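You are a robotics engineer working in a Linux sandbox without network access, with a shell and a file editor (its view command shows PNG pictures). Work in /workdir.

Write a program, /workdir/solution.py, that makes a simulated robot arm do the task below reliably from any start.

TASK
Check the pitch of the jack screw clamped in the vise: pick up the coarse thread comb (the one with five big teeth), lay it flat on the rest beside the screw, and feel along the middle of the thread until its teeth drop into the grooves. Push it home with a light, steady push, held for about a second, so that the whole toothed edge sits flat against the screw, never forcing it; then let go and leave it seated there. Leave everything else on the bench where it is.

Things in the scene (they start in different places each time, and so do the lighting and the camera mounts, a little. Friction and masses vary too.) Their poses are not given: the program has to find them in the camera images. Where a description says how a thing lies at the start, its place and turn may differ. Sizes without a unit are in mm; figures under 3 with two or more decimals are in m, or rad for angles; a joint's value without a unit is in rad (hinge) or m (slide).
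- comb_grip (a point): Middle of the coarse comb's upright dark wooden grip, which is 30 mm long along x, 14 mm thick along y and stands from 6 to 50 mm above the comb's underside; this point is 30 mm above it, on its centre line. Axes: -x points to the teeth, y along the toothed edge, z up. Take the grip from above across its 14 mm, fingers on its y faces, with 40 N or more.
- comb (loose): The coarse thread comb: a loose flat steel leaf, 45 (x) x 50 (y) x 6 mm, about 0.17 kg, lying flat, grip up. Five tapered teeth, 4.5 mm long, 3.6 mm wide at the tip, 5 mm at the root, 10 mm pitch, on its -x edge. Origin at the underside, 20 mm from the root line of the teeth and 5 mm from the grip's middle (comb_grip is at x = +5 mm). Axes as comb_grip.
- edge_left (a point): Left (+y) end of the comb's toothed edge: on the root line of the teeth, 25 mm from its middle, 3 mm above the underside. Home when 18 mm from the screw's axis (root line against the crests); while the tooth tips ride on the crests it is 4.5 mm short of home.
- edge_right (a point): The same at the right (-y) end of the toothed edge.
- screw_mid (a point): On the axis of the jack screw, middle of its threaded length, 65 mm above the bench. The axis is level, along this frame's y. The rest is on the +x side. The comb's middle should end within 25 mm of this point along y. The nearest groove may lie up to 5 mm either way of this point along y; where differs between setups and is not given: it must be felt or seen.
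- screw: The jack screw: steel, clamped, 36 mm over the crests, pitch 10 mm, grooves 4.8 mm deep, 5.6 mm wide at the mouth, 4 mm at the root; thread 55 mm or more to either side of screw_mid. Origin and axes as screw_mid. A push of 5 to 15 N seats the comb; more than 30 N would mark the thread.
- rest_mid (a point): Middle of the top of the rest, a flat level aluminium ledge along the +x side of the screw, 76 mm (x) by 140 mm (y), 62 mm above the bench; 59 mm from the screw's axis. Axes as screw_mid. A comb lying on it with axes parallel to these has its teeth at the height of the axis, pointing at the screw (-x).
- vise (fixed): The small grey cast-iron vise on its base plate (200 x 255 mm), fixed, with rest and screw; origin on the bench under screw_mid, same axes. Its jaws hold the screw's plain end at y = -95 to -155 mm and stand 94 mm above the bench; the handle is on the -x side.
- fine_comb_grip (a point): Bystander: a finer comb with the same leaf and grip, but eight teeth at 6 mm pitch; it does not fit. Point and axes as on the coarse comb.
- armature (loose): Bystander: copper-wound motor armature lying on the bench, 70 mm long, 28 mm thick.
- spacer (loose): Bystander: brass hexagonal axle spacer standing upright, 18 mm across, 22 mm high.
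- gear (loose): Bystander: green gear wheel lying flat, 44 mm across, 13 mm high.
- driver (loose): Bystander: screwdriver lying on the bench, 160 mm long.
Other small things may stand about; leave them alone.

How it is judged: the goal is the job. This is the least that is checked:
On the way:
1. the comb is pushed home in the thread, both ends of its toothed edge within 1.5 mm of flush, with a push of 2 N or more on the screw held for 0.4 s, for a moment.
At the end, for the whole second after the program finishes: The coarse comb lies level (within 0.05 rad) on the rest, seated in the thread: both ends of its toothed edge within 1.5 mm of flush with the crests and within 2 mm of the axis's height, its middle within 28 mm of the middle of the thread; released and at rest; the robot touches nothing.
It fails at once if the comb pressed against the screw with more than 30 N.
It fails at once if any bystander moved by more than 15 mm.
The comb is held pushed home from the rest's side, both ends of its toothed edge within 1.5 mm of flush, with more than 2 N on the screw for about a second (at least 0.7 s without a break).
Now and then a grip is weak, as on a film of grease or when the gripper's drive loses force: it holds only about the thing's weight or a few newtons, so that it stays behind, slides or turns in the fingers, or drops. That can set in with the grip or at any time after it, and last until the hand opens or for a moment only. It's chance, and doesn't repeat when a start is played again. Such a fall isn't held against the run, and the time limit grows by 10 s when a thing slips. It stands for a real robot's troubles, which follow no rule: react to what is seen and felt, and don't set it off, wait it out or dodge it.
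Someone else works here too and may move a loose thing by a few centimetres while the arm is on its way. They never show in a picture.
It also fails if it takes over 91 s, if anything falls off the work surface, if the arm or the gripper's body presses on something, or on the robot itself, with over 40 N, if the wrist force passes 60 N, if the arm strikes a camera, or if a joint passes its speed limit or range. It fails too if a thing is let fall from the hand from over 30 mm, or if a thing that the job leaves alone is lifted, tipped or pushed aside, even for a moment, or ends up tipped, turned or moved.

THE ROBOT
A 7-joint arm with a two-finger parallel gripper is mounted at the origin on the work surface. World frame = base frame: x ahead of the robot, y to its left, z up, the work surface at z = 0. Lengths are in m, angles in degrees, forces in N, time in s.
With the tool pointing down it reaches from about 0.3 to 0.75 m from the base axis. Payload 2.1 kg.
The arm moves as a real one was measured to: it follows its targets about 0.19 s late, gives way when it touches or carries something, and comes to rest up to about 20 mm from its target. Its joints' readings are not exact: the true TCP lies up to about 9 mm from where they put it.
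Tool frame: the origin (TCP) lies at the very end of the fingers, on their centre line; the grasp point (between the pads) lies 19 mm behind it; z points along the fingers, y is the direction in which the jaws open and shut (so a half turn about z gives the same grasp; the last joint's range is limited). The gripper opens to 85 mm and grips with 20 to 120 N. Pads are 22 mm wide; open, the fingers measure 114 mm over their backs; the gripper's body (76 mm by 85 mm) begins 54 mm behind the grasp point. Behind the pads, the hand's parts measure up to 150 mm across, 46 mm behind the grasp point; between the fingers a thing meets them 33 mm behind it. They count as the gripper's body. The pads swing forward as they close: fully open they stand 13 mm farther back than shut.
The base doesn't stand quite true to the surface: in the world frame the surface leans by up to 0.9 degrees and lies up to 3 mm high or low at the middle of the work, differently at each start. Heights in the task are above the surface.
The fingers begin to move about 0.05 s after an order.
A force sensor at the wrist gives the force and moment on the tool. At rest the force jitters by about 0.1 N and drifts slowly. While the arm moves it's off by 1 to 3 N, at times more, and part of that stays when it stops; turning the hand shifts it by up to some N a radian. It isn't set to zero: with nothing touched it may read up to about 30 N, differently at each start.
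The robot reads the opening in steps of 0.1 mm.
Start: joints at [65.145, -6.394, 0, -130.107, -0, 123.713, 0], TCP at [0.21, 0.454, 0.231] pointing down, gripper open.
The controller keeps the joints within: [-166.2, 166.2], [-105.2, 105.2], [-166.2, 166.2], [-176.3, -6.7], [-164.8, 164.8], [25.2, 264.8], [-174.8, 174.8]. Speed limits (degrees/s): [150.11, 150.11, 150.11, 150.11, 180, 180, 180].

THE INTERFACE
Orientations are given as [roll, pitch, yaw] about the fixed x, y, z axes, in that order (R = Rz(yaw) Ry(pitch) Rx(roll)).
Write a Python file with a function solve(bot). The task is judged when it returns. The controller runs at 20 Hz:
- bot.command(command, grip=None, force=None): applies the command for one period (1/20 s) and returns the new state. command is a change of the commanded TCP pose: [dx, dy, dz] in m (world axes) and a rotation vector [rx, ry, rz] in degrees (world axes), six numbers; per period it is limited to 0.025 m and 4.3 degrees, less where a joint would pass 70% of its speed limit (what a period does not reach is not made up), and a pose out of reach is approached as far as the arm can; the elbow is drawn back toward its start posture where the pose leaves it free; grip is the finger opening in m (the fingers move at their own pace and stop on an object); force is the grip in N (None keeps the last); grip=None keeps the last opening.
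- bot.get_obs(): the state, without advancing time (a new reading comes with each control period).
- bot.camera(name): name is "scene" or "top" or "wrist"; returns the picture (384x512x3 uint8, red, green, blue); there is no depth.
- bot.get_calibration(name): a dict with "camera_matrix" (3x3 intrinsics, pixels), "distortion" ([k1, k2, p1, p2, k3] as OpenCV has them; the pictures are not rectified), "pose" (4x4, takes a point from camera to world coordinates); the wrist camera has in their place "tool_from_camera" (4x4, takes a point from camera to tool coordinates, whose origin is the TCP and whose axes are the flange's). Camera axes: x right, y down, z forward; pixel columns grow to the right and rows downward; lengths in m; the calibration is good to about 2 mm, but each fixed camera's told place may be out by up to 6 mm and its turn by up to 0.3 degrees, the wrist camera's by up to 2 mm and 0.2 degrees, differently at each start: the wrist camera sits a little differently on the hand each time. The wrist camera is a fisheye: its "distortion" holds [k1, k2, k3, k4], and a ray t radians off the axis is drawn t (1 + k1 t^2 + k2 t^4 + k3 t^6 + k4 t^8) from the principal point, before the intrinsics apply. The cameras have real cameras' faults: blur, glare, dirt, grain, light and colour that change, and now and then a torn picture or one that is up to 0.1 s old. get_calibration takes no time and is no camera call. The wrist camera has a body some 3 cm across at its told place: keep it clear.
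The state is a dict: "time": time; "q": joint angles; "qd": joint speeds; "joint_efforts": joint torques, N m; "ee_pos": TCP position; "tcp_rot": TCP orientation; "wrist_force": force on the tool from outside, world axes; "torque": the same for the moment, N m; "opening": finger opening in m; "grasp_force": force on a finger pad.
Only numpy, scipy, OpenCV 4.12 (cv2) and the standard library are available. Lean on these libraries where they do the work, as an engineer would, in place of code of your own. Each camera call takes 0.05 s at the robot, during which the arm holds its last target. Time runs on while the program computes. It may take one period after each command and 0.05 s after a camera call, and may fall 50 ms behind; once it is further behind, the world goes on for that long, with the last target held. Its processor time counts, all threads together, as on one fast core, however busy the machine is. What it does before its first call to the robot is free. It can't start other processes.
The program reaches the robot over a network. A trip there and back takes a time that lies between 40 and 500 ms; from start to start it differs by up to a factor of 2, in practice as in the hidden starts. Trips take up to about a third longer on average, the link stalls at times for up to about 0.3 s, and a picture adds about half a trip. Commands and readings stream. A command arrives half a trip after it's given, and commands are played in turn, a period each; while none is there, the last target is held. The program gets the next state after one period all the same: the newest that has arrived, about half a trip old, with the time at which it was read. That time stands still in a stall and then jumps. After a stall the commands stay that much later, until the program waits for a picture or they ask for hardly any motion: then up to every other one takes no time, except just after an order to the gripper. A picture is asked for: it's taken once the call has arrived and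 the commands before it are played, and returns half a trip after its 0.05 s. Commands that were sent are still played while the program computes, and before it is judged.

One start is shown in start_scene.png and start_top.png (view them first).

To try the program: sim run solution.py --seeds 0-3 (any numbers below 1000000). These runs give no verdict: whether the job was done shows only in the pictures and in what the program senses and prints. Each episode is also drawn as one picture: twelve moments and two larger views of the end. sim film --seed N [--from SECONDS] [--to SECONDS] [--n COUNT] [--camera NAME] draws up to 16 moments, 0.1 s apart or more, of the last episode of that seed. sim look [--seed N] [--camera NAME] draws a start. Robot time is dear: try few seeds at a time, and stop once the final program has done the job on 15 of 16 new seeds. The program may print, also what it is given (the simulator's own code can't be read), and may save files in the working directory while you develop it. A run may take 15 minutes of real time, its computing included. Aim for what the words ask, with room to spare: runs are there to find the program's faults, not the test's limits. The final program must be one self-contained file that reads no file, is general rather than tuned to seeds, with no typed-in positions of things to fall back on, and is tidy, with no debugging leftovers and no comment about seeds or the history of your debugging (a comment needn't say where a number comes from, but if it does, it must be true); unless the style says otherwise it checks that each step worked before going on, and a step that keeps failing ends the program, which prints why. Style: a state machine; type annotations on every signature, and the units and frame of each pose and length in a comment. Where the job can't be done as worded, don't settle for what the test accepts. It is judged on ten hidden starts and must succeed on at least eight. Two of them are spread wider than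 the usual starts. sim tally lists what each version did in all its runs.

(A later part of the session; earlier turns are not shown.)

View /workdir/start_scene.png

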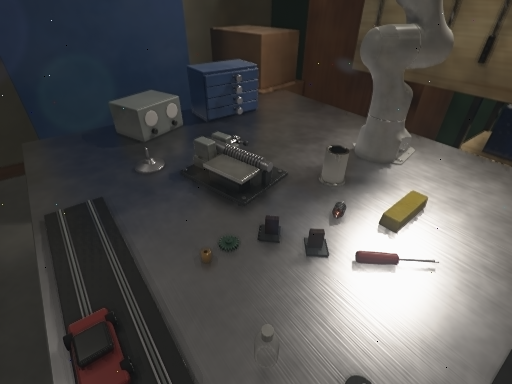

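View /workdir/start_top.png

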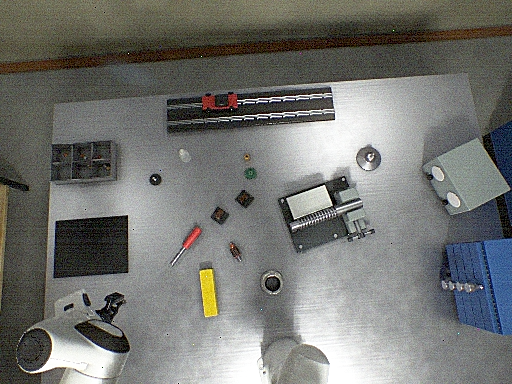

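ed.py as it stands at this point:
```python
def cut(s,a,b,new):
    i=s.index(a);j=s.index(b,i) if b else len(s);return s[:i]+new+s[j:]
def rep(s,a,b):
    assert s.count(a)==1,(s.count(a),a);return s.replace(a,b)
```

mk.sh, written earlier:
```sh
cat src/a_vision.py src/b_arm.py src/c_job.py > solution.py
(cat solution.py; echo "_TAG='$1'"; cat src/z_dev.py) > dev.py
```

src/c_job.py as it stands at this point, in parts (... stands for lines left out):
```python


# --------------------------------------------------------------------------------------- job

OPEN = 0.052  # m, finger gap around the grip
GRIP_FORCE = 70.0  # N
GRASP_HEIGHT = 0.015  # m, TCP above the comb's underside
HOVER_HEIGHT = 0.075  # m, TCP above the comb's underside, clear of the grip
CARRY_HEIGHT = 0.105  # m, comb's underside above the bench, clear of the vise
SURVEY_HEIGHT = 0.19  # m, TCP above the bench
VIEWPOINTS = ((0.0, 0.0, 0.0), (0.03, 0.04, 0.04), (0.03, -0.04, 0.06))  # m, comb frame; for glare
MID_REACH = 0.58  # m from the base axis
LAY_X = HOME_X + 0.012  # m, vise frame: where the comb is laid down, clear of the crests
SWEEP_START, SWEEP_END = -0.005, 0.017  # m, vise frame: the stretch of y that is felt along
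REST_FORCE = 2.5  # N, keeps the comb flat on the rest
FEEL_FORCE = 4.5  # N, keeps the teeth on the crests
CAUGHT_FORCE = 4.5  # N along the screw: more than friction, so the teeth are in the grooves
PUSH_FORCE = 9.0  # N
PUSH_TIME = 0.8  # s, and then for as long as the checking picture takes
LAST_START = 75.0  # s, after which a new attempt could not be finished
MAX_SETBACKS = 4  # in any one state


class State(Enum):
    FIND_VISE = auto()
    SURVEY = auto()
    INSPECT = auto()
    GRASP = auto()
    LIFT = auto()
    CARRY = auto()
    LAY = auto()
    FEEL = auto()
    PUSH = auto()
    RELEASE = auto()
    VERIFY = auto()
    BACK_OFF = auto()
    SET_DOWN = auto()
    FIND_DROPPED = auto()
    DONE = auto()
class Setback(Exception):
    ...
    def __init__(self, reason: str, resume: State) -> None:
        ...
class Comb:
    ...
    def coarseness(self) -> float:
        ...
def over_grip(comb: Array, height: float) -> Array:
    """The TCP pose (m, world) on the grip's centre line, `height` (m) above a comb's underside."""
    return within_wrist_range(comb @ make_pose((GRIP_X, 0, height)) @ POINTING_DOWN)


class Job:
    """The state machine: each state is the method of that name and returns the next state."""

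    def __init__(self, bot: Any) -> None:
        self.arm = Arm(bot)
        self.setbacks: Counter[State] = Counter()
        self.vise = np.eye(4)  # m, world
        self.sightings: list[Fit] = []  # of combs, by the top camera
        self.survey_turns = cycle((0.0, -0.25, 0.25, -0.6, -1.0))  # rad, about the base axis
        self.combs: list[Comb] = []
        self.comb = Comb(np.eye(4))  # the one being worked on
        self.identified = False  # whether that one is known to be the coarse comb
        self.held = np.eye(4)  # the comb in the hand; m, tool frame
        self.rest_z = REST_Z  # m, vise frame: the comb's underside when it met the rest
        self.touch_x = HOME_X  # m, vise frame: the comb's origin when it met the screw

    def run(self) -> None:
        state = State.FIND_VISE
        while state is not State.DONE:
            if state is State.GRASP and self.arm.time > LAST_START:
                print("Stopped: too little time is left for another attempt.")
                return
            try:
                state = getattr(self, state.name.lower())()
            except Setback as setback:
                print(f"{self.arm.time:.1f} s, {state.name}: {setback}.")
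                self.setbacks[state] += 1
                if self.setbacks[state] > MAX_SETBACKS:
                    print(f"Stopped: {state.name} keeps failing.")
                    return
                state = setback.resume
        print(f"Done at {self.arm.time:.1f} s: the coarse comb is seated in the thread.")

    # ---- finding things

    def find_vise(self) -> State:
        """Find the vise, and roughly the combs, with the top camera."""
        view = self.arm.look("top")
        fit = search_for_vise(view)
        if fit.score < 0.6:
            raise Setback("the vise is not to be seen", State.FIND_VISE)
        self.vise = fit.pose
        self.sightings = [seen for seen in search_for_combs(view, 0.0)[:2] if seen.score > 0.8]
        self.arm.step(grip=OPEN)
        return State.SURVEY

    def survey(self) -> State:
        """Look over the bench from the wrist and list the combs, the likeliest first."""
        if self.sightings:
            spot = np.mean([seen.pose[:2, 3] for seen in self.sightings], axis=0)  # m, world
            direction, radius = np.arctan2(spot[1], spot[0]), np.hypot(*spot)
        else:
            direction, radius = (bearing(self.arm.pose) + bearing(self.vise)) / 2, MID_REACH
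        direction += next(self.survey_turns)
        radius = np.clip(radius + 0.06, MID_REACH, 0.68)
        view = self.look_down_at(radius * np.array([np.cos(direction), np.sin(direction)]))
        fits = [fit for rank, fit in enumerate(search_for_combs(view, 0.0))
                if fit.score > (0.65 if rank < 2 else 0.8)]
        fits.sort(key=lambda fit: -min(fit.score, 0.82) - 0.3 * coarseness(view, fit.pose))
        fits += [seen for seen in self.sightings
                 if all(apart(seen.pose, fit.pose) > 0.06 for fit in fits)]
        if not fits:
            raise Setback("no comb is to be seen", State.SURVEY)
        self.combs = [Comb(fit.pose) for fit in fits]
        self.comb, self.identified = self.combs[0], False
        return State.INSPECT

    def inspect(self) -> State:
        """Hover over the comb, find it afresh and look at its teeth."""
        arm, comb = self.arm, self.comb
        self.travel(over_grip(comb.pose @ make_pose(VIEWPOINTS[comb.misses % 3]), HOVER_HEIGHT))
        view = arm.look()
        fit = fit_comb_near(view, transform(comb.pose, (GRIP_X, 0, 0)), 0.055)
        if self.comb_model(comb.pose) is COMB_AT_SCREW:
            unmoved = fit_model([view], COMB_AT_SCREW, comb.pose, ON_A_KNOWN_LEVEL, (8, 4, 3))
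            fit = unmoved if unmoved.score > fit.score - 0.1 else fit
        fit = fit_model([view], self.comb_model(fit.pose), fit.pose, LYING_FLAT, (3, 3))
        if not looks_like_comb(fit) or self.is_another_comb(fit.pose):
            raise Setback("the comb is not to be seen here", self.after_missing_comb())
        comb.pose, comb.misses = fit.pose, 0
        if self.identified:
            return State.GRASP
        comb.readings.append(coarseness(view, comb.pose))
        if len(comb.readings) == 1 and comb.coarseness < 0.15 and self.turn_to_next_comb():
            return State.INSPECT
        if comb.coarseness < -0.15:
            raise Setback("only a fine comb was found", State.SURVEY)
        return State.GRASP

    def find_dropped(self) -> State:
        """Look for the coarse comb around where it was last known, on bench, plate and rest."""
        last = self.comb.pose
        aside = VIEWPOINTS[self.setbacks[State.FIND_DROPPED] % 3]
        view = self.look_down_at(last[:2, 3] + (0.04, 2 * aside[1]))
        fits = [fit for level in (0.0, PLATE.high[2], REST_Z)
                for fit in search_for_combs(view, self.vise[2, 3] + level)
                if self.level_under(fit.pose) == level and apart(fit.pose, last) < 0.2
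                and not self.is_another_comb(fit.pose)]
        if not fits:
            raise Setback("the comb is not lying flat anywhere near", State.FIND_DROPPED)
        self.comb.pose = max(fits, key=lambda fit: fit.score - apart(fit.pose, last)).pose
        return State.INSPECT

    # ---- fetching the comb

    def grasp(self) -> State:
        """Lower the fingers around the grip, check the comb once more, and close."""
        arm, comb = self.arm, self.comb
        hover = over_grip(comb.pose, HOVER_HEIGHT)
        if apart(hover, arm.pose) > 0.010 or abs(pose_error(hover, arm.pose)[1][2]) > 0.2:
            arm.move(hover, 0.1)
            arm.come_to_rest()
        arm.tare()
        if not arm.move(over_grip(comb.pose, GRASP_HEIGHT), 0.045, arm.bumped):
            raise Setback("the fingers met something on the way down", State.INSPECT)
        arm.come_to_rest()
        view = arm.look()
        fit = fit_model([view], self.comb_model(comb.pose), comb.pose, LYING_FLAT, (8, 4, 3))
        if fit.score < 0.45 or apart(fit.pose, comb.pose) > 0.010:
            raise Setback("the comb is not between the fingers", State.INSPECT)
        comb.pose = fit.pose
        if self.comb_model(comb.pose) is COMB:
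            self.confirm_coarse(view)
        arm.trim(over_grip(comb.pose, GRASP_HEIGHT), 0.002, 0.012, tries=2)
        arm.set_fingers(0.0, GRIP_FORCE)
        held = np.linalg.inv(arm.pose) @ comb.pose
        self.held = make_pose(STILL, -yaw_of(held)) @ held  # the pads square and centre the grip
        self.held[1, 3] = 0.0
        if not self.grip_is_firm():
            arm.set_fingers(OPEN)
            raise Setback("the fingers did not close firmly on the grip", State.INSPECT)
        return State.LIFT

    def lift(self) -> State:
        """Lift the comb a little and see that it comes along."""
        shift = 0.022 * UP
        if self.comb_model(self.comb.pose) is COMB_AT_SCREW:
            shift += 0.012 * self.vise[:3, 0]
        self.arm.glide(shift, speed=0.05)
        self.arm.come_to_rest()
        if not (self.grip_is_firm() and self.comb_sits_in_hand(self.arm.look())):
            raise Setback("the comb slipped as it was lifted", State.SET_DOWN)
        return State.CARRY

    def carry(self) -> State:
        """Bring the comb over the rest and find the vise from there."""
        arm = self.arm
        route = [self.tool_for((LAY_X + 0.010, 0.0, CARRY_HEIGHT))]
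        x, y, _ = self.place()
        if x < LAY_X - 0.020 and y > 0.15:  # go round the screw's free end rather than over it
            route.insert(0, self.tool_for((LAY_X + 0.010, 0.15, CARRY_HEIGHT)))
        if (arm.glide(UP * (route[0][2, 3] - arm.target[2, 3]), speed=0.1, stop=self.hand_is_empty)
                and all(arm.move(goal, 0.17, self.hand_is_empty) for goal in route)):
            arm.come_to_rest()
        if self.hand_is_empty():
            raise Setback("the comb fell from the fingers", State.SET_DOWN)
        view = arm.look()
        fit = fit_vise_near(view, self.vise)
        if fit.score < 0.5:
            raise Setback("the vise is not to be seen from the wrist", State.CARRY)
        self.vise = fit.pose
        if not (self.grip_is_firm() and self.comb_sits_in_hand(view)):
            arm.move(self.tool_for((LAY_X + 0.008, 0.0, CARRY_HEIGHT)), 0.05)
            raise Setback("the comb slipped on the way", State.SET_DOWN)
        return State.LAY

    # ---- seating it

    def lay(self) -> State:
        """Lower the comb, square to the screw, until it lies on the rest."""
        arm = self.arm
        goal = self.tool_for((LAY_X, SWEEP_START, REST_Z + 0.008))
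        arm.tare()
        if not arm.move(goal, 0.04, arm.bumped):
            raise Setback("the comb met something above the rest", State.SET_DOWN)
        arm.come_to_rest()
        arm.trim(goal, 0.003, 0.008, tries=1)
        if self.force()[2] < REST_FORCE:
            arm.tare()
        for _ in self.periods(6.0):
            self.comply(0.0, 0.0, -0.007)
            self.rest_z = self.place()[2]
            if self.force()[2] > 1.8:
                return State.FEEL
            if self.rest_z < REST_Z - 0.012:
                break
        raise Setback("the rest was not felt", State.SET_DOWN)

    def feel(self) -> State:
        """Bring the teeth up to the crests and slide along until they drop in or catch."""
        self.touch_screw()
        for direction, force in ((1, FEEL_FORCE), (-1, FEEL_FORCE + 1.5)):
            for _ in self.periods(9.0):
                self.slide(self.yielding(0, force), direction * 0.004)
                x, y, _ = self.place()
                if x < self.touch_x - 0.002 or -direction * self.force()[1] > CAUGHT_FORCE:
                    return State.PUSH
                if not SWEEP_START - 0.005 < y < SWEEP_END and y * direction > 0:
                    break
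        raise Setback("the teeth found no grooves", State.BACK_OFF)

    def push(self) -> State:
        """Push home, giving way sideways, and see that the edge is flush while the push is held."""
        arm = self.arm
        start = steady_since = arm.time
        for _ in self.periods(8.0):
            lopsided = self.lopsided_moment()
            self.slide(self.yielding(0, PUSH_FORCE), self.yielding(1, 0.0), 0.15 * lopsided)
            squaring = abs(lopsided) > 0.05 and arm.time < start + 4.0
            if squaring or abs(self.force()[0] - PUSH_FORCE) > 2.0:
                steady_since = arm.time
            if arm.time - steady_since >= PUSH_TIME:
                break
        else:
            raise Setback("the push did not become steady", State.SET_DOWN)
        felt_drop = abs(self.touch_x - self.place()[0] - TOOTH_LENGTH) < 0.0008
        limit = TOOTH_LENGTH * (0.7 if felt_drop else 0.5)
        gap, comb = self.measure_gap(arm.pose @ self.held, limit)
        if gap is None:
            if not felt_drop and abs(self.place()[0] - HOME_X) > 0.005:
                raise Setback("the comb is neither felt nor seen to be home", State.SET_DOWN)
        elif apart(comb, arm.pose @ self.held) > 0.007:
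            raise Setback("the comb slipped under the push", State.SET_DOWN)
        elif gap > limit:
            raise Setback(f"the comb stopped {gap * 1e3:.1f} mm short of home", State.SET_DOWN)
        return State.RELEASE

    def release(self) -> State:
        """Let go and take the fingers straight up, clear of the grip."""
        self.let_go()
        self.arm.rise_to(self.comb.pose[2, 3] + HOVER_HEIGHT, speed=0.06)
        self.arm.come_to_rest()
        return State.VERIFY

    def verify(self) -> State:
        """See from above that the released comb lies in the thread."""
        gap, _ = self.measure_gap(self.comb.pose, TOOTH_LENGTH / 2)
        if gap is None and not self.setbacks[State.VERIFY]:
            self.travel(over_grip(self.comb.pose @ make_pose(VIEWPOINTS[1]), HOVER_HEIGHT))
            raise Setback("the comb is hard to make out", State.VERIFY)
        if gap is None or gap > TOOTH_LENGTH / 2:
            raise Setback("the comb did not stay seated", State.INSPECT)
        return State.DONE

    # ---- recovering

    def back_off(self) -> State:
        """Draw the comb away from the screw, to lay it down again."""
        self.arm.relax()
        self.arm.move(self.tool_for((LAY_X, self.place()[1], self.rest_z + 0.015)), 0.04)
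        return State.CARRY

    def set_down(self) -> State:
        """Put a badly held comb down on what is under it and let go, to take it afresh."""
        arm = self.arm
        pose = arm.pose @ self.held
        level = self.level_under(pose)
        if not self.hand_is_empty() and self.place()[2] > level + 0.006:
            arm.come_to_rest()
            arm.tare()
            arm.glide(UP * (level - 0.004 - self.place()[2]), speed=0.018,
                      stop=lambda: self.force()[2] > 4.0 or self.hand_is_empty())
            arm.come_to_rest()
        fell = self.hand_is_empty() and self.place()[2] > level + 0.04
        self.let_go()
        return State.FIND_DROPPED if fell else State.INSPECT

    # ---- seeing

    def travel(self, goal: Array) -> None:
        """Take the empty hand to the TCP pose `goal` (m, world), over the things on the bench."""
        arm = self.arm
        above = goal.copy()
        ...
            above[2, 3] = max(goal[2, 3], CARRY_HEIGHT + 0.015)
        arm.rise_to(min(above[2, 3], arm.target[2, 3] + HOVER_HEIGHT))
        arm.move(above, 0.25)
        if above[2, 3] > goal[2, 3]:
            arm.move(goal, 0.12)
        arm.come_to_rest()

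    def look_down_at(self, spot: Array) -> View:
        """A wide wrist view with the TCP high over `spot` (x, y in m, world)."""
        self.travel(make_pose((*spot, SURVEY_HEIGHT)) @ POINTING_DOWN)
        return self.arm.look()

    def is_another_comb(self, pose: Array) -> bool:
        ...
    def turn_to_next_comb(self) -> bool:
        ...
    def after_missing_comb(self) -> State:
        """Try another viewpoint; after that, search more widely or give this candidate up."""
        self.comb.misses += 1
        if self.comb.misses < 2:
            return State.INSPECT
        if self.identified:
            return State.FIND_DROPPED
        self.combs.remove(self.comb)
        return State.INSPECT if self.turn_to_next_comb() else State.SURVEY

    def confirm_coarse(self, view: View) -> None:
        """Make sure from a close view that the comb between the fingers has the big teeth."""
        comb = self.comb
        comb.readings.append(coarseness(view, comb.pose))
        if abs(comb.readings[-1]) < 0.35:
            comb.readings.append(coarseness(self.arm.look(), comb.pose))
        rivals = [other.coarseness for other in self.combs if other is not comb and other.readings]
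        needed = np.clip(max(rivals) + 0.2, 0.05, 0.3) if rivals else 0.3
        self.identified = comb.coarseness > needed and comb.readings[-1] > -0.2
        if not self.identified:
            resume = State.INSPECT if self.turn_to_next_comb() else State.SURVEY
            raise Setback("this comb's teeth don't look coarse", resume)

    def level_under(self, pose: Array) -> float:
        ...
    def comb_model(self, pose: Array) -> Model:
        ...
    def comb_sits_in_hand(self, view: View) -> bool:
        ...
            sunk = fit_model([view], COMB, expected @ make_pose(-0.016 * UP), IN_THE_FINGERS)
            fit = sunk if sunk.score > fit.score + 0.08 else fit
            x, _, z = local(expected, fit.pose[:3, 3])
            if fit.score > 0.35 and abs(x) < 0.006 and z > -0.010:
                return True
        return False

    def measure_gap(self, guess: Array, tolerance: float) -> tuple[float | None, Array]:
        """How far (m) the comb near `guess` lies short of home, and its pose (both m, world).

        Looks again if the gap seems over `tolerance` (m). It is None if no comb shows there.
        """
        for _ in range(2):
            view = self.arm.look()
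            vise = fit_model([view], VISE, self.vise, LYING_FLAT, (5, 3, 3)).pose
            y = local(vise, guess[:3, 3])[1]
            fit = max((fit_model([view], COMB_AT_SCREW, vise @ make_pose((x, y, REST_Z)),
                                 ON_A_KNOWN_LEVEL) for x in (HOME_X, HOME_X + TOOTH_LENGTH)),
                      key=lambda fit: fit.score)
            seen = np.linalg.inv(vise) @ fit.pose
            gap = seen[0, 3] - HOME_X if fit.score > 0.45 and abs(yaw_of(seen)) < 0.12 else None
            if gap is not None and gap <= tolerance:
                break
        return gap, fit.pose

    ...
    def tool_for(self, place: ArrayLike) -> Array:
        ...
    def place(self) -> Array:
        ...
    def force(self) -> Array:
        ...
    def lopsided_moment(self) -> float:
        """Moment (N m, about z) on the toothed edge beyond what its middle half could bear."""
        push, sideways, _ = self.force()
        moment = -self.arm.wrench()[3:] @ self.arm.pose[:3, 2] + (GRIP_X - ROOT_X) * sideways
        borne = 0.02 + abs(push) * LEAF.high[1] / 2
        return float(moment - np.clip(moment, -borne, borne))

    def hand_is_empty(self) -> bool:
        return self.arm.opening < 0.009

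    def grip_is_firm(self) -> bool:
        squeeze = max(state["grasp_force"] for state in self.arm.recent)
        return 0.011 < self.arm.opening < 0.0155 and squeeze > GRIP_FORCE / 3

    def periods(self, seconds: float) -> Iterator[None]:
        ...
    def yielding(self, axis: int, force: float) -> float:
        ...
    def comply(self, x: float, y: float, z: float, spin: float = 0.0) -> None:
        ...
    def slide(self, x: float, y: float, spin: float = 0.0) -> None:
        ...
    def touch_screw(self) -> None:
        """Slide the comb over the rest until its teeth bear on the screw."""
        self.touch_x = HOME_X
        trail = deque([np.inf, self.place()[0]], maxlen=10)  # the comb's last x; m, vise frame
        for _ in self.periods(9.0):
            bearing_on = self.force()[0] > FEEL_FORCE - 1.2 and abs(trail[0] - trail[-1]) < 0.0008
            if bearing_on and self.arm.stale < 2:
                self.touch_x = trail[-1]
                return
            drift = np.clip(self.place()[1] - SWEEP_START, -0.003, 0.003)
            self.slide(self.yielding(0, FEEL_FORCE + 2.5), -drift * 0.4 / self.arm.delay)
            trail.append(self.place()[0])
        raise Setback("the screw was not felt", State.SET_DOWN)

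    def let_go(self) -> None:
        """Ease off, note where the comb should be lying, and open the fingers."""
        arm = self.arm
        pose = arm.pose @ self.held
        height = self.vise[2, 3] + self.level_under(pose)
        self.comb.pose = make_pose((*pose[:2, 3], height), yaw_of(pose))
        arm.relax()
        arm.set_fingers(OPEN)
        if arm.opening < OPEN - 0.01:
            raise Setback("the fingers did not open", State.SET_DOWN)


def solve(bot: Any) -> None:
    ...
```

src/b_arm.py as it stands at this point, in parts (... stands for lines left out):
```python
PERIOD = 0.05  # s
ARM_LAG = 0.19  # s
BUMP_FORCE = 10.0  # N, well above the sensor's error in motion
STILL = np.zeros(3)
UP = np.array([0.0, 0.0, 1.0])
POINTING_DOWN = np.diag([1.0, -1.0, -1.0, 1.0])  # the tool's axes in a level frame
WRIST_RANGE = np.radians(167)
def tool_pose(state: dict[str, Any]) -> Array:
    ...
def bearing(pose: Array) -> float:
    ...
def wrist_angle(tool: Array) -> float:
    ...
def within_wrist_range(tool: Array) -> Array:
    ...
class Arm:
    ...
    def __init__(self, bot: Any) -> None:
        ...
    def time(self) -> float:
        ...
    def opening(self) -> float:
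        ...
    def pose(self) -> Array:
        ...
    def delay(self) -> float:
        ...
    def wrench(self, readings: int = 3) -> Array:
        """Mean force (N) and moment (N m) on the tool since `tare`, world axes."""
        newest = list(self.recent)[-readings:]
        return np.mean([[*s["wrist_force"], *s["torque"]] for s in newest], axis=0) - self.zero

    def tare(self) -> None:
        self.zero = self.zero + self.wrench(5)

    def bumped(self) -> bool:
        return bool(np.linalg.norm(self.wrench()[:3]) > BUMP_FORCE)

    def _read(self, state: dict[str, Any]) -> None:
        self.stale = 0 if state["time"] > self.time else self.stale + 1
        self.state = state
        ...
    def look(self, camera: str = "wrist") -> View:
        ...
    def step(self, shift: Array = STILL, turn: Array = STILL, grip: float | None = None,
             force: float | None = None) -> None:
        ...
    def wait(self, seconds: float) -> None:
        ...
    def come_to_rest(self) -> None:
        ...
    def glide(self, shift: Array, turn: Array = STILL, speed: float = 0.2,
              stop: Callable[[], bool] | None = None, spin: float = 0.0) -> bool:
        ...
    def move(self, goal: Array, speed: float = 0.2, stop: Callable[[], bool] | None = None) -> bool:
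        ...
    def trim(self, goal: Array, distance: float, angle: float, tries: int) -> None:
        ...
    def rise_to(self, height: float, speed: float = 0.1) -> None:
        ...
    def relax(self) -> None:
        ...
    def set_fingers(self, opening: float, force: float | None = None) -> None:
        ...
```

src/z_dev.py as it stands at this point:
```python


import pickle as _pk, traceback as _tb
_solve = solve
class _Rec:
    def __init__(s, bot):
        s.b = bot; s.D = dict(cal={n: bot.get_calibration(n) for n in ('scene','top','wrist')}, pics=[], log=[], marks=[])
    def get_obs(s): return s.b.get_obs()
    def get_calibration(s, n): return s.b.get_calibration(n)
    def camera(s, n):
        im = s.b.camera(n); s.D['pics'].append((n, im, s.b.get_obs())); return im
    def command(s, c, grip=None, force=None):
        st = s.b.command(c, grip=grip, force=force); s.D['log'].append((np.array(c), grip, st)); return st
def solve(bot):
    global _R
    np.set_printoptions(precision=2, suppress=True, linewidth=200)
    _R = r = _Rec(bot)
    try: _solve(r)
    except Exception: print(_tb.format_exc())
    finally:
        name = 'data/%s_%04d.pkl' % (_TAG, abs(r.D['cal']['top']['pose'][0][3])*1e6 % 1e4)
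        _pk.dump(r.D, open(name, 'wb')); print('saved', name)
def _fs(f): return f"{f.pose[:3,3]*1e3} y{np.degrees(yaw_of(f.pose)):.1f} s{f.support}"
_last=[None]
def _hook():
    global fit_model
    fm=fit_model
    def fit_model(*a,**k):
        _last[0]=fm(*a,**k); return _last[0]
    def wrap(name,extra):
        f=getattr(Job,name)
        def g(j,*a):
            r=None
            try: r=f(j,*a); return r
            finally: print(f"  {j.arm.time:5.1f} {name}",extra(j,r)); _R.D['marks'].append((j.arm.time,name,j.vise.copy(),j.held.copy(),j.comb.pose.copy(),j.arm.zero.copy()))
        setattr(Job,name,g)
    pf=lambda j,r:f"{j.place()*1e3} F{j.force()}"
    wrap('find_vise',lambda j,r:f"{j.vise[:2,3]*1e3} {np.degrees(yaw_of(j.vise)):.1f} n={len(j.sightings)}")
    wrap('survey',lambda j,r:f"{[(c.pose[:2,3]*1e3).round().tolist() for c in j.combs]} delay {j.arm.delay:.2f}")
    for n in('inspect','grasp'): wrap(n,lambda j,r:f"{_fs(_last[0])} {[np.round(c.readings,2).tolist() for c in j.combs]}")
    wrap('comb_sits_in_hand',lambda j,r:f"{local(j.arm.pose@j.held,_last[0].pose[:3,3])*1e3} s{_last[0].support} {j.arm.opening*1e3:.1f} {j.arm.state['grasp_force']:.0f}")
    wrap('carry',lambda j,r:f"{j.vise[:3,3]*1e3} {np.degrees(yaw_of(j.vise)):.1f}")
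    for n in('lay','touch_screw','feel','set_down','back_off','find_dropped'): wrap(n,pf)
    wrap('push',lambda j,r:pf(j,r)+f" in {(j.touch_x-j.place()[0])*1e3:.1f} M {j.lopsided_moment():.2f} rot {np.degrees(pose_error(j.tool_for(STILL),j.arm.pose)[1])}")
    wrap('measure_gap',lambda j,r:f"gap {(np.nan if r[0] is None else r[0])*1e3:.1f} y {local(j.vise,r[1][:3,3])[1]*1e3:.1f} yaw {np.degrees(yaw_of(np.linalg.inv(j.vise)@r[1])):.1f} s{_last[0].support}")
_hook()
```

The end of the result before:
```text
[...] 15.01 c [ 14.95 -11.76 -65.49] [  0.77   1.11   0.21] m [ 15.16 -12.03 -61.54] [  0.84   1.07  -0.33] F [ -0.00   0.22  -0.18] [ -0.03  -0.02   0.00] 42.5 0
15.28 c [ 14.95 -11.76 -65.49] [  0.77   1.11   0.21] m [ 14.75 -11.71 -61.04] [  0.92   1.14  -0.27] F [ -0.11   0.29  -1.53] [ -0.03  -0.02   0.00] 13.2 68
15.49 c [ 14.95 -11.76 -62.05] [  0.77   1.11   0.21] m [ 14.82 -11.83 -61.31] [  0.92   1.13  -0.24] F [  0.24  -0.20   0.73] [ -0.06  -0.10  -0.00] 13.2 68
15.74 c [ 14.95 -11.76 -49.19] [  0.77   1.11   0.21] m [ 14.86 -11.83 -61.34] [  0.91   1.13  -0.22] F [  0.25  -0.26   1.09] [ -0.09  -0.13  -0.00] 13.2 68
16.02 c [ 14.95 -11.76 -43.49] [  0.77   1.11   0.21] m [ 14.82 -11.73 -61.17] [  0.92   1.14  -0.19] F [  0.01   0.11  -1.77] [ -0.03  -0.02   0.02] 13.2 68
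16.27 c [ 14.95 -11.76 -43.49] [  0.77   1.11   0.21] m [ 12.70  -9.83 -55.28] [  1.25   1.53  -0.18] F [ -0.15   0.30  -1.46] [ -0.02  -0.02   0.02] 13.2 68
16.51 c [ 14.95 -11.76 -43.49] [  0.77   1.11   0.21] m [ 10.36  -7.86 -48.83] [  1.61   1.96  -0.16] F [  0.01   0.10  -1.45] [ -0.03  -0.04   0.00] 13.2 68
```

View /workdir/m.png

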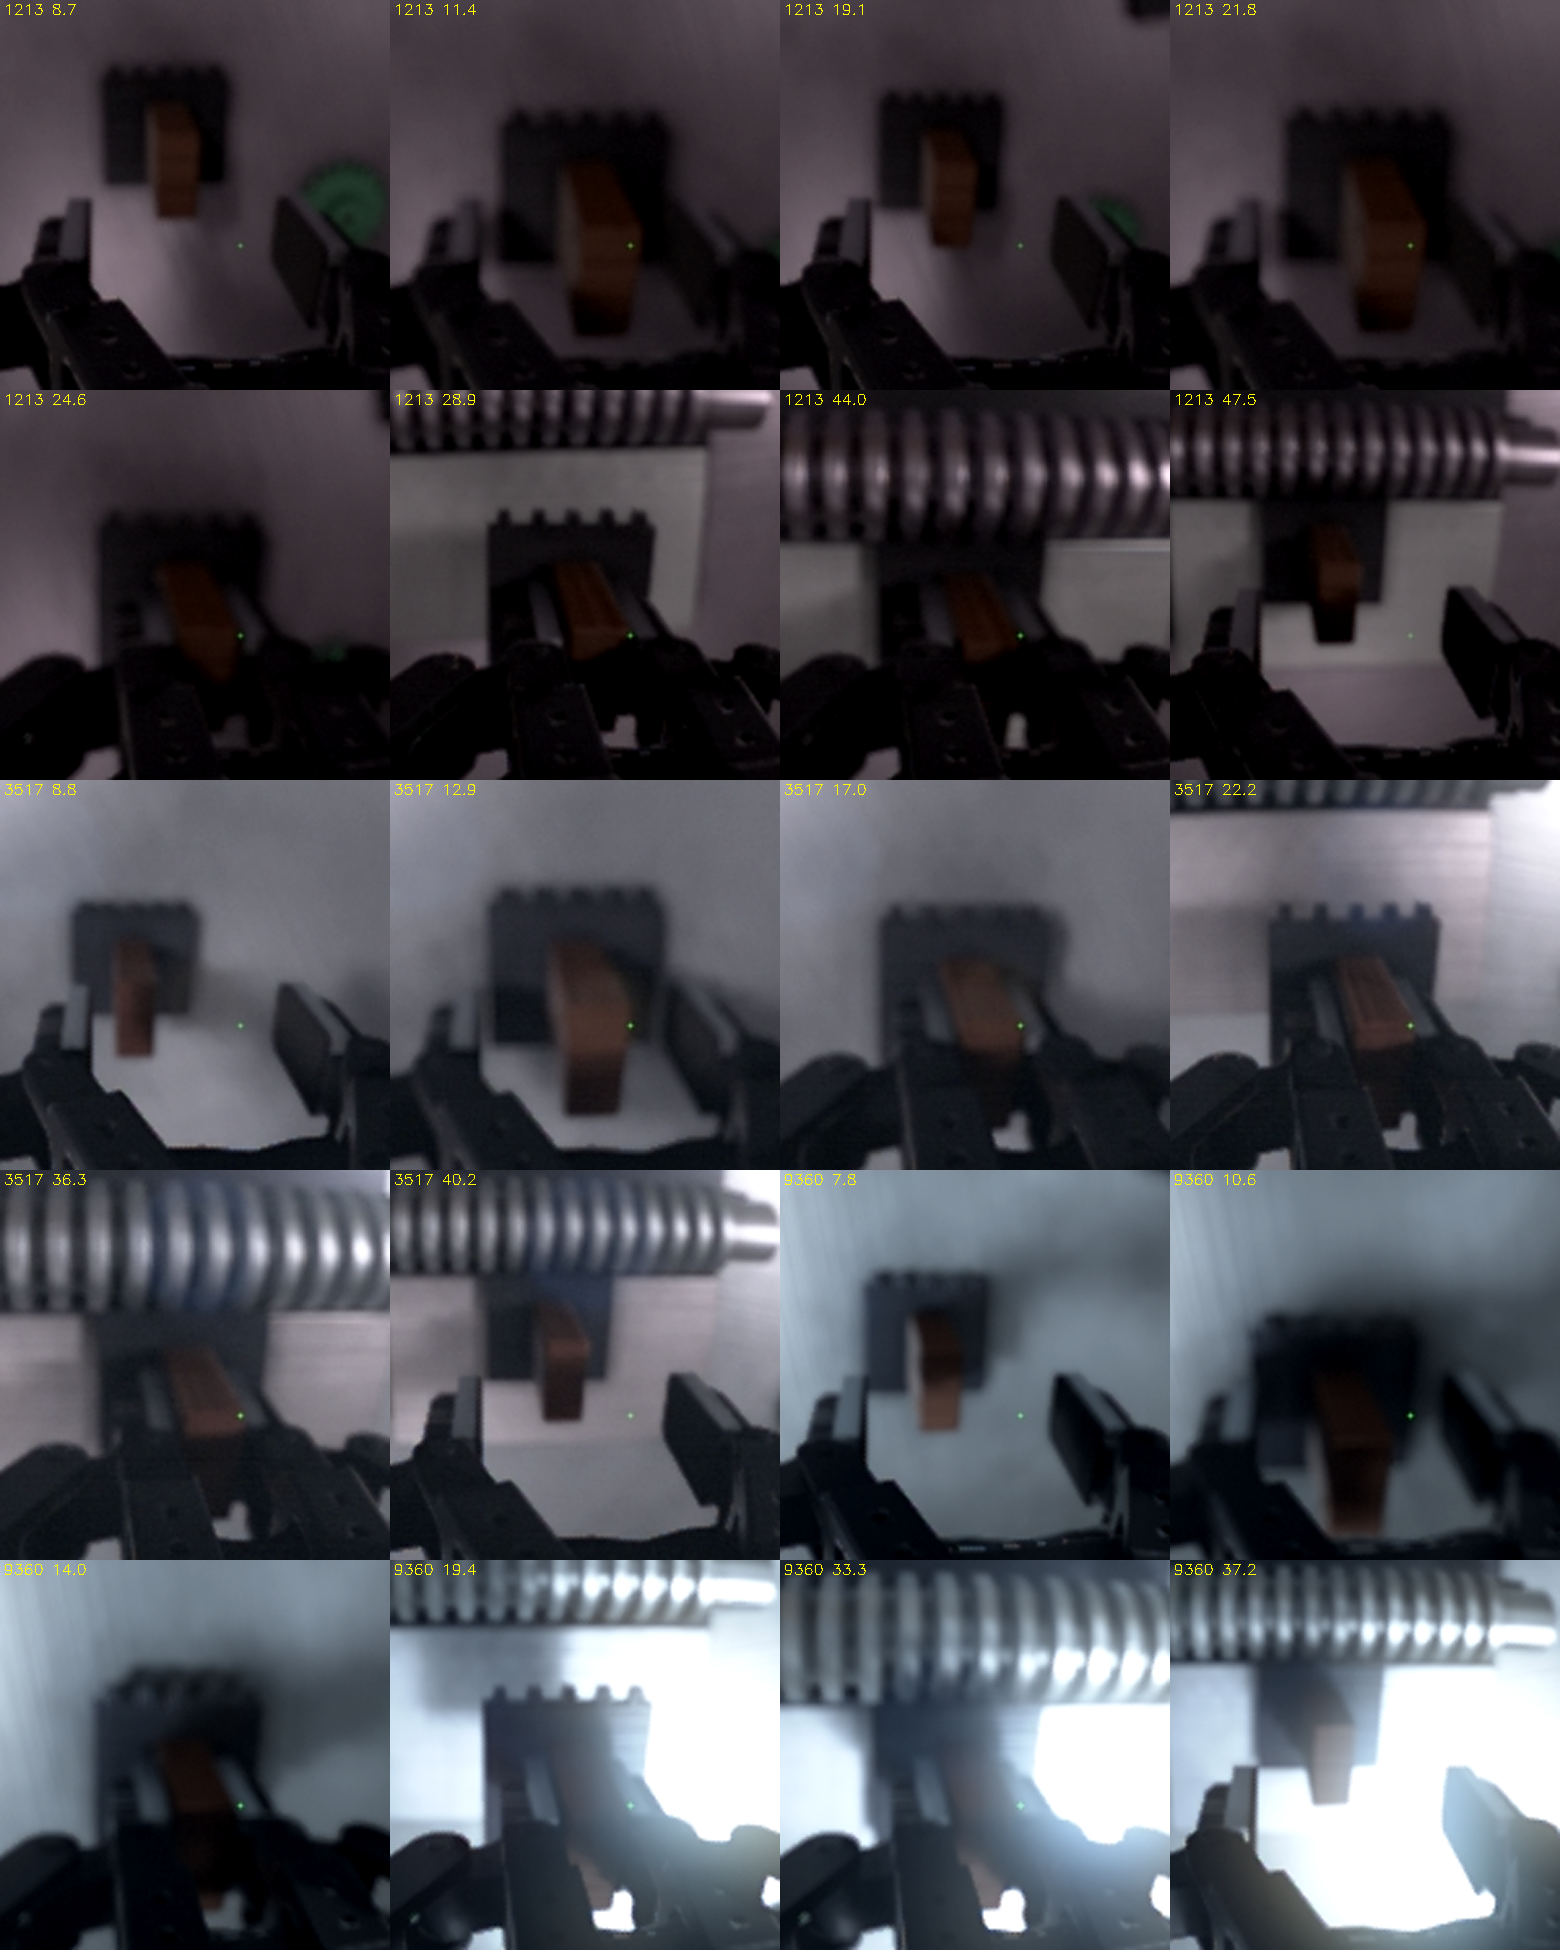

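```bash
cd /workdir; python3 - <<'E'
from ed import *
s=open('src/c_job.py').read()
s=rep(s,"GRASP_HEIGHT = 0.015","GRASP_HEIGHT = 0.016")
s=rep(s,"OPEN = 0.052","OPEN = 0.044")
s=rep(s,"GRIP_FORCE = 70.0  # N\n","GRIP_FORCE = 70.0  # N\nFIRM_FORCE = 45.0  # N, below which the grip counts as weak\nCOMB_WEIGHT = 1.7  # N\n")
s=rep(s,"PUSH_TIME = 0.8  # s, and then for as long as the checking picture takes","PUSH_TIME = 1.0  # s")
s=rep(s,"LAST_START = 75.0  # s, after which a new attempt could not be finished\n","TIME_LIMIT, SLIP_ALLOWANCE = 91.0, 10.0  # s\nSHORTEST_ATTEMPT = 21.0  # s, from grasping the comb on the rest to the end\n")
s=rep(s,"    GRASP = auto()\n","    REACH = auto()\n    GRASP = auto()\n")
s=rep(s,"        self.vise = np.eye(4)","        self.deadline = TIME_LIMIT  # s\n        self.vise = np.eye(4)")
s=rep(s,'''            if state is State.GRASP and self.arm.time > LAST_START:
''','''            if state is State.GRASP and self.arm.time > self.deadline - SHORTEST_ATTEMPT:
                self.withdraw()
''')
s=cut(s,"        if self.identified:\n            return State.GRASP","        comb.readings.append","        if self.identified:\n            return State.REACH\n")
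s=rep(s,'State.SURVEY)\n        return State.GRASP','State.SURVEY)\n        return State.REACH')
s=cut(s,"    def grasp(self)","        view = arm.look()\n        fit = fit_vise_near",'''    def reach(self) -> State:
        """Lower the open fingers around the grip."""
        arm = self.arm
        hover = over_grip(self.comb.pose, HOVER_HEIGHT)
        shift, turn = pose_error(hover, arm.pose)
        if abs(shift @ hover[:3, 1]) > 0.007 or apart(hover, arm.pose) > 0.012 or abs(turn[2]) > 0.2:
            arm.move(hover, 0.1)
            arm.come_to_rest()
        arm.tare()
        if not arm.move(over_grip(self.comb.pose, GRASP_HEIGHT), 0.045, arm.bumped):
            raise Setback("the fingers met something on the way down", State.INSPECT)
        arm.come_to_rest()
        return State.GRASP

    def grasp(self) -> State:
        """Check the comb between the fingers once more, centre on it and close."""
        arm, comb = self.arm, self.comb
        view = arm.look()
        model = self.comb_model(comb.pose)
        fit = max((fit_model([view], model, comb.pose @ make_pose((x, 0, 0)), LYING_FLAT, (8, 4, 3))
                   for x in (0.0, -0.007, 0.007)), key=lambda fit: fit.score)
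        if fit.score < 0.45 or apart(fit.pose, comb.pose) > 0.012:
            raise Setback("the comb is not between the fingers", State.INSPECT)
        comb.pose = fit.pose
        if self.level_under(comb.pose) != REST_Z:
            self.confirm_coarse(view)
        arm.trim(over_grip(comb.pose, GRASP_HEIGHT), 0.0025, 0.014, tries=2)
        arm.tare(load=COMB_WEIGHT)
        arm.set_fingers(0.0, GRIP_FORCE)
        held = np.linalg.inv(arm.pose) @ comb.pose
        self.held = make_pose(STILL, -yaw_of(held)) @ held  # the pads square and centre the grip
        self.held[1, 3] = 0.0
        if not self.grip_is_firm():
            raise Setback("the fingers did not close firmly on the grip", State.SET_DOWN)
        if self.lies_ready():
            self.rest_z = self.place()[2]
            return State.FEEL
        return State.LIFT

    def lift(self) -> State:
        """Lift the comb a little, see that it comes along, and take it up to carrying height."""
        arm = self.arm
        shift = 0.022 * UP
        if self.comb_model(self.comb.pose) is COMB_AT_SCREW:
            shift += 0.012 * self.vise[:3, 0]
        if arm.move(make_pose(shift) @ arm.pose, 0.05, lambda: not self.grip_is_firm()):
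            arm.come_to_rest()
            rise = self.tool_for((0.0, 0.0, CARRY_HEIGHT))[2, 3] - arm.target[2, 3]
            if (self.comb_sits_in_hand(arm.look())
                    and arm.glide(rise * UP, speed=0.1, stop=lambda: not self.grip_is_firm())):
                return State.CARRY
        raise Setback("the grip did not hold in the lift", State.SET_DOWN)

    def carry(self) -> State:
        """Bring the comb over the rest and find the vise from there."""
        arm = self.arm
        route = [self.tool_for((LAY_X + 0.010, 0.0, CARRY_HEIGHT))]
        x, y, _ = self.place()
        if x < LAY_X - 0.020 and y > 0.15:  # go round the screw's free end rather than over it
            route.insert(0, self.tool_for((LAY_X + 0.010, 0.15, CARRY_HEIGHT)))
        if all(arm.move(goal, 0.17, self.hand_is_empty) for goal in route):
            arm.come_to_rest()
        if self.hand_is_empty():
            raise Setback("the comb fell from the fingers", State.SET_DOWN)
''')
s=rep(s,"self.tool_for((LAY_X + 0.008, 0.0, CARRY_HEIGHT))","self.tool_for((LAY_X + 0.005, SWEEP_START, CARRY_HEIGHT))")
s=rep(s,"REST_Z - 0.012","REST_Z - 0.015")
s=rep(s,'"""Push home, giving way sideways, and see that the edge is flush while the push is held."""','"""Push home and hold, giving way sideways and turning until the whole edge bears."""')
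s=cut(s,"        felt_drop =","        return State.RELEASE",'''        depth = self.touch_x - self.place()[0]  # about zero if the teeth went straight in
        if 0.0015 < depth < TOOTH_LENGTH - 0.001:
            raise Setback(f"the teeth went in by only {depth * 1e3:.1f} mm", State.BACK_OFF)
''')
s=cut(s,"        self.arm.rise_to(self.comb.pose","        return State.VERIFY","        self.withdraw()\n")
s=rep(s,"gap, _ = self.measure_gap(self.comb.pose, TOOTH_LENGTH / 2)","gap = self.measure_gap()")
s=rep(s,"gap > TOOTH_LENGTH / 2","gap > SEATED_GAP")
s=rep(s,"TIME_LIMIT, SLIP","SEATED_GAP = 0.002  # m short of home that a seated comb may appear in a picture\nTIME_LIMIT, SLIP")
s=cut(s,"    def measure_gap","        for _ in range(2)",'''    def measure_gap(self) -> float | None:
        """How far (m) the comb lies short of home, or None if it doesn't show there.

        Comb and vise are taken from the same picture. Looks again if in doubt.
        """
''')
s=rep(s,"local(vise, guess[:3, 3])","local(vise, self.comb.pose[:3, 3])")
s=rep(s,"gap <= tolerance","gap <= SEATED_GAP");s=rep(s,"return gap, fit.pose","return gap")
s=cut(s,"        pose = arm.pose @ self.held\n        level =","    # ---- seeing",'''        self.deadline = TIME_LIMIT + SLIP_ALLOWANCE
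        level = self.level_under(arm.pose @ self.held)
        aimed = local(self.vise, (arm.target @ self.held)[:3, 3])[2]  # m, vise frame
        if not self.hand_is_empty() and max(aimed, self.place()[2]) > level + 0.005:
            arm.glide(UP * (level - 0.006 - aimed), speed=0.03,
                      stop=lambda: self.force()[2] > 5.0 or self.hand_is_empty())
            arm.come_to_rest()
        empty, high = self.hand_is_empty(), self.place()[2] > level + 0.035
        self.let_go()
        if high:
            return State.FIND_DROPPED
        return State.INSPECT if empty else State.GRASP

''')
s=rep(s,"    def look_down_at",'''    def withdraw(self) -> None:
        """Take the open fingers straight up, clear of the comb's grip."""
        self.arm.rise_to(self.comb.pose[2, 3] + HOVER_HEIGHT, speed=0.06)
        self.arm.come_to_rest()

    def look_down_at''')
s=rep(s,'"""Let go and take the fingers straight up, clear of the grip."""','"""Let go of the seated comb and take the hand away."""')
s=rep(s,"squeeze > GRIP_FORCE / 3","squeeze > FIRM_FORCE")
s=rep(s,'max(state["grasp_force"] for state in self.arm.recent)','max(state["grasp_force"] for state in list(self.arm.recent)[-3:])')
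s=rep(s,"    def hand_is_empty",'''    def lies_ready(self) -> bool:
        """Whether the comb just grasped already lies on the rest, facing the thread's middle."""
        pose = self.arm.pose @ self.held
        square = abs(yaw_of(np.linalg.inv(self.vise) @ pose)) < 0.06
        x, y, _ = self.place()
        return self.level_under(pose) == REST_Z and square and x < LAY_X + 0.015 and -0.015 < y < 0.008

    def hand_is_empty''')
s=rep(s,"        self.touch_x = HOME_X\n        trail = deque([np.inf, self.place()[0]]","        self.touch_x = HOME_X\n        start_x, start_y, _ = self.place()\n        trail = deque([np.inf, start_x]")
s=rep(s,"self.place()[1] - SWEEP_START","self.place()[1] - start_y")
s=rep(s,"        view = arm.look()\n        fit = fit_vise_near","        arm.tare()\n        view = arm.look()\n        fit = fit_vise_near")
s=rep(s,"REST_Z + 0.008))\n        arm.tare()\n","REST_Z + 0.008))\n")
s=rep(s,"SWEEP_START - 0.005 < y","SWEEP_START - 0.010 < y")
open('src/c_job.py','w').write(s)
s=open('src/b_arm.py').read()
s=cut(s,"    def tare","    def bumped",'''    def tare(self, load: float = 0.0) -> None:
        """Zero the sensor as it will read once a further `load` (N) hangs from the hand."""
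        self.zero = self.zero + self.wrench(5)
        self.zero[2] -= load

''')
open('src/b_arm.py','w').write(s)
s=open('src/z_dev.py').read()
s=cut(s,"    wrap('measure_gap'","_hook()\n","""    wrap('measure_gap',lambda j,r:f"gap {(np.nan if r is None else r)*1e3:.1f} {_fs(Fit(np.linalg.inv(j.vise)@_last[0].pose,_last[0].support))}")\n""")
s=cut(s,"    wrap('comb_sits","    wrap('carry'","""    wrap('comb_sits_in_hand',lambda j,r:f"{r} {j.arm.state['grasp_force']:.0f} F{j.force()}")\n""")
open('src/z_dev.py','w').write(s)
E
sh mk.sh d; sim run dev.py --seeds 11-16
```

```text
seed 11: ran (45.94 s, 1.16 s of it while the program computed)
  peaks (forces smoothed over 0.04 s; joint_speed as a share of its limit): {'wrist_N': 8.37, 'joint_speed': 0.39}
  printed:
        0.8 find_vise [ 521.79 -152.7 ] -16.2 n=2
        4.3 survey [[471.0, 161.0], [602.0, 204.0]] delay 0.51
       10.2 inspect [467.62 164.9    0.5 ] y-175.4 s[0.85 0.69] [[0.24], []]
       15.6 grasp [465.54 166.03  -2.77] y-177.2 s[0.89 0.71] [[0.24, 0.73], []]
       17.3 comb_sits_in_hand True 68 F[-0.08 -0.11 -0.49]
       25.1 comb_sits_in_hand True 68 F[ 0.14 -0.27 -0.13]
       25.1 carry [ 530.   -163.15   -1.97] -15.8
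       29.6 lay [51.29 -5.04 64.93] F[-0.57  0.11  1.8 ]
       33.9 touch_screw [35.48 -5.05 64.44] F[3.4  0.01 1.4 ]
       37.8 feel [35.32 -4.2  64.15] F[ 5.58 -4.5   2.19]
       40.7 push [34.98 -4.49 64.11] F[ 7.77 -0.72  1.95] in 0.5 M 0.00 rot [0.2  0.34 0.08]
       44.5 measure_gap gap -0.9 [36.98 -5.17 61.25] y1.3 s[0.86 0.64]
    Done at 44.5 s: the coarse comb is seated in the thread.
    saved data/d_0810.pkl
seed 12: ran (41.69 s, 1.32 s of it while the program computed)
  peaks (forces smoothed over 0.04 s; joint_speed as a share of its limit): {'wrist_N': 7.92, 'joint_speed': 0.38}
  printed:
        0.8 find_vise [500.67 -56.51] -11.5 n=2
        4.6 survey [[565.0, 230.0], [450.0, 234.0]] delay 0.44
       10.1 inspect [565.07 234.82   1.67] y-170.8 s[0.95 0.61] [[0.75], []]
       14.1 grasp [563.58 236.61   0.62] y-170.6 s[0.93 0.45] [[0.75, 0.83], []]
       15.7 comb_sits_in_hand True 68 F[ 0.09 -0.26  0.35]
       23.3 comb_sits_in_hand True 68 F[-0.01 -0.09  0.  ]
       23.3 carry [501.11 -70.1    1.96] -10.8
       27.7 lay [50.76 -4.92 64.35] F[-0.34  0.03  1.84]
       31.5 touch_screw [39.93 -5.34 64.  ] F[ 3.43 -0.33  1.45]
       33.2 feel [37.37 -1.94 63.69] F[ 1.18 -1.26  4.36]
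       36.6 push [35.26 -2.23 63.6 ] F[ 8.07 -0.08  1.4 ] in 4.7 M 0.00 rot [0.09 0.4  0.07]
       40.2 measure_gap gap -0.3 [36.95 -3.78 63.39] y0.3 s[0.89 0.53]
    Done at 40.2 s: the coarse comb is seated in the thread.
    saved data/d_8696.pkl
seed 13: ran (37.99 s, 1.32 s of it while the program computed)
  peaks (forces smoothed over 0.04 s; joint_speed as a share of its limit): {'wrist_N': 9.55, 'joint_speed': 0.41}; upsets: ['comb was moved 32 mm at 2.1 s']
  printed:
        0.8 find_vise [462.16 -55.35] -8.5 n=2
        4.2 survey [[475.0, 226.0], [660.0, 172.0]] delay 0.38
        7.0 inspect [473.49 230.88  -0.47] y31.6 s[0.91 0.83] [[0.83], []]
       10.9 grasp [473.23 232.07  -0.73] y30.1 s[0.65 0.64] [[0.83, 0.81], []]
       12.5 comb_sits_in_hand True 68 F[ 0.15 -0.11 -0.45]
       17.2 comb_sits_in_hand True 68 F[ 0.06 -0.02  0.02]
       17.2 carry [457.57 -65.45   2.92] -7.8
       22.6 lay [50.48 -3.53 56.82] F[-0.25  0.03  1.85]
       26.4 touch_screw [38.57 -5.21 56.75] F[ 3.33 -0.73  1.22]
       28.8 feel [38.49 -4.94 56.84] F[ 4.83 -4.58  0.81]
       32.8 push [38.09 -5.21 56.62] F[8.94 0.04 3.24] in 0.5 M 0.00 rot [0.17 0.55 0.07]
       36.5 measure_gap gap 0.9 [38.09 -6.31 62.66] y0.9 s[0.88 0.62]
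    Done at 36.5 s: the coarse comb is seated in the thread.
    saved data/d_5802.pkl
seed 14: ran (39.77 s, 1.23 s of it while the program computed)
  peaks (forces smoothed over 0.04 s; joint_speed as a share of its limit): {'wrist_N': 8.81, 'joint_speed': 0.39}
  printed:
        0.9 find_vise [ 581.31 -174.83] 12.3 n=2
        4.3 survey [[554.0, 126.0], [498.0, 222.0]] delay 0.42
        8.5 inspect [550.57 129.6   -2.42] y107.9 s[0.93 0.7 ] [[0.94], []]
       13.4 grasp [549.85 130.65  -2.01] y107.3 s[0.84 0.69] [[0.94, 0.95], []]
       15.0 comb_sits_in_hand True 68 F[-0.1   0.04 -0.35]
       19.8 comb_sits_in_hand True 68 F[ 0.07 -0.07  0.02]
       19.8 carry [ 583.48 -190.76    6.66] 12.5
       25.6 lay [50.88 -5.41 57.85] F[-0.5   0.35  1.9 ]
       29.4 touch_screw [43.48 -8.03 57.44] F[ 3.43 -1.08  2.39]
       31.9 feel [41.46 -1.16 57.4 ] F[0.92 0.07 4.47]
       34.6 push [38.79 -0.53 57.4 ] F[ 8.57 -0.52  1.46] in 4.7 M 0.00 rot [ 0.04  0.15 -0.32]
       38.3 measure_gap gap 0.6 [37.13 -2.22 63.35] y1.6 s[0.97 0.66]
    Done at 38.3 s: the coarse comb is seated in the thread.
    saved data/d_3754.pkl
seed 15: ran (58.56 s, 1.26 s of it while the program computed)
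  peaks (forces smoothed over 0.04 s; joint_speed as a share of its limit): {'wrist_N': 8.44, 'joint_speed': 0.5}
  printed:
        0.9 find_vise [ 559.91 -118.52] -16.2 n=2
        4.3 survey [[446.0, 298.0], [652.0, 188.0]] delay 0.43
        9.5 inspect [441.72 307.82   0.48] y-141.1 s[0.93 0.61] [[0.67], []]
       14.6 grasp [439.83 305.42  -3.36] y-143.2 s[0.58 0.45] [[0.67, 0.75], []]
       16.7 comb_sits_in_hand False 68 F[-0.07  0.14  0.05]
    16.7 s, LIFT: the grip did not hold in the lift.
       19.7 set_down [-236.    371.76   -1.64] F[-0.14  0.15  1.93]
       22.4 grasp [435.74 306.99  -0.66] y-134.6 s[0.58 0.48] [[0.67, 0.75, 0.76], []]
       24.3 comb_sits_in_hand False 68 F[-0.16 -0.07 -0.09]
    24.3 s, LIFT: the grip did not hold in the lift.
       27.6 set_down [-239.51  370.1    -2.22] F[-0.15  0.07  1.84]
       30.5 grasp [431.5  305.43  -1.72] y-133.4 s[0.61 0.48] [[0.67, 0.75, 0.76, 0.76], []]
       32.4 comb_sits_in_hand True 68 F[-0.01  0.05  0.22]
       38.5 comb_sits_in_hand True 68 F[-0.07 -0.06 -0.06]
       38.5 carry [ 561.   -135.6    -3.34] -15.5
       43.7 lay [50.73 -5.64 59.33] F[-0.4  -0.09  1.97]
       47.4 touch_screw [40.15 -5.54 59.03] F[ 3.4  -0.21  1.72]
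       50.5 feel [38.12  1.28 59.16] F[ 1.11 -1.54  4.99]
       53.2 push [35.48  0.68 59.21] F[ 8.28 -0.75  1.08] in 4.7 M 0.00 rot [-0.26  0.14 -0.08]
       57.1 measure_gap gap 0.3 [37.6  -2.69 63.39] y0.2 s[0.96 0.51]
    Done at 57.1 s: the coarse comb is seated in the thread.
    saved data/d_5100.pkl
seed 16: ran (39.18 s, 1.29 s of it while the program computed)
  peaks (forces smoothed over 0.04 s; joint_speed as a share of its limit): {'wrist_N': 8.32, 'joint_speed': 0.25}; upsets: ['comb was moved 20 mm at 2.4 s']
  printed:
        1.0 find_vise [ 553.69 -245.13] -5.6 n=2
        4.2 survey [[552.0, 216.0], [434.0, 190.0]] delay 0.49
        6.6 inspect [550.99 218.5   -4.2 ] y18.3 s[0.93 0.7 ] [[0.89], []]
       11.3 grasp [551.8  219.94  -4.28] y17.7 s[0.72 0.69] [[0.89, 0.86], []]
       13.2 comb_sits_in_hand True 68 F[ 0.   -0.14 -0.31]
       18.9 comb_sits_in_hand True 68 F[-0.14 -0.04 -0.06]
       18.9 carry [ 556.55 -249.58    6.38] -4.9
       24.3 lay [50.69 -5.24 57.33] F[-0.22  0.43  1.88]
       28.2 touch_screw [42.22 -7.01 57.32] F[ 3.45 -0.45  2.02]
       30.9 feel [39.56 -0.88 57.15] F[ 0.76 -0.55  4.7 ]
       33.6 push [37.58 -1.05 57.03] F[ 8.17 -0.64  1.22] in 4.6 M 0.00 rot [ 0.09  0.16 -0.09]
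       37.7 measure_gap gap -0.3 [36.34 -2.68 63.19] y-0.4 s[0.9 0.6]
    Done at 37.7 s: the coarse comb is seated in the thread.
    saved data/d_4617.pkl
seed 11 drawn, picture: /workdir/pics/film_22_11.png
seed 12 drawn, picture: /workdir/pics/film_22_12.png
seed 13 drawn, picture: /workdir/pics/film_22_13.png
seed 14 drawn, picture: /workdir/pics/film_22_14.png
seed 15 drawn, picture: /workdir/pics/film_22_15.png
seed 16 drawn, picture: /workdir/pics/film_22_16.png
6 run
```

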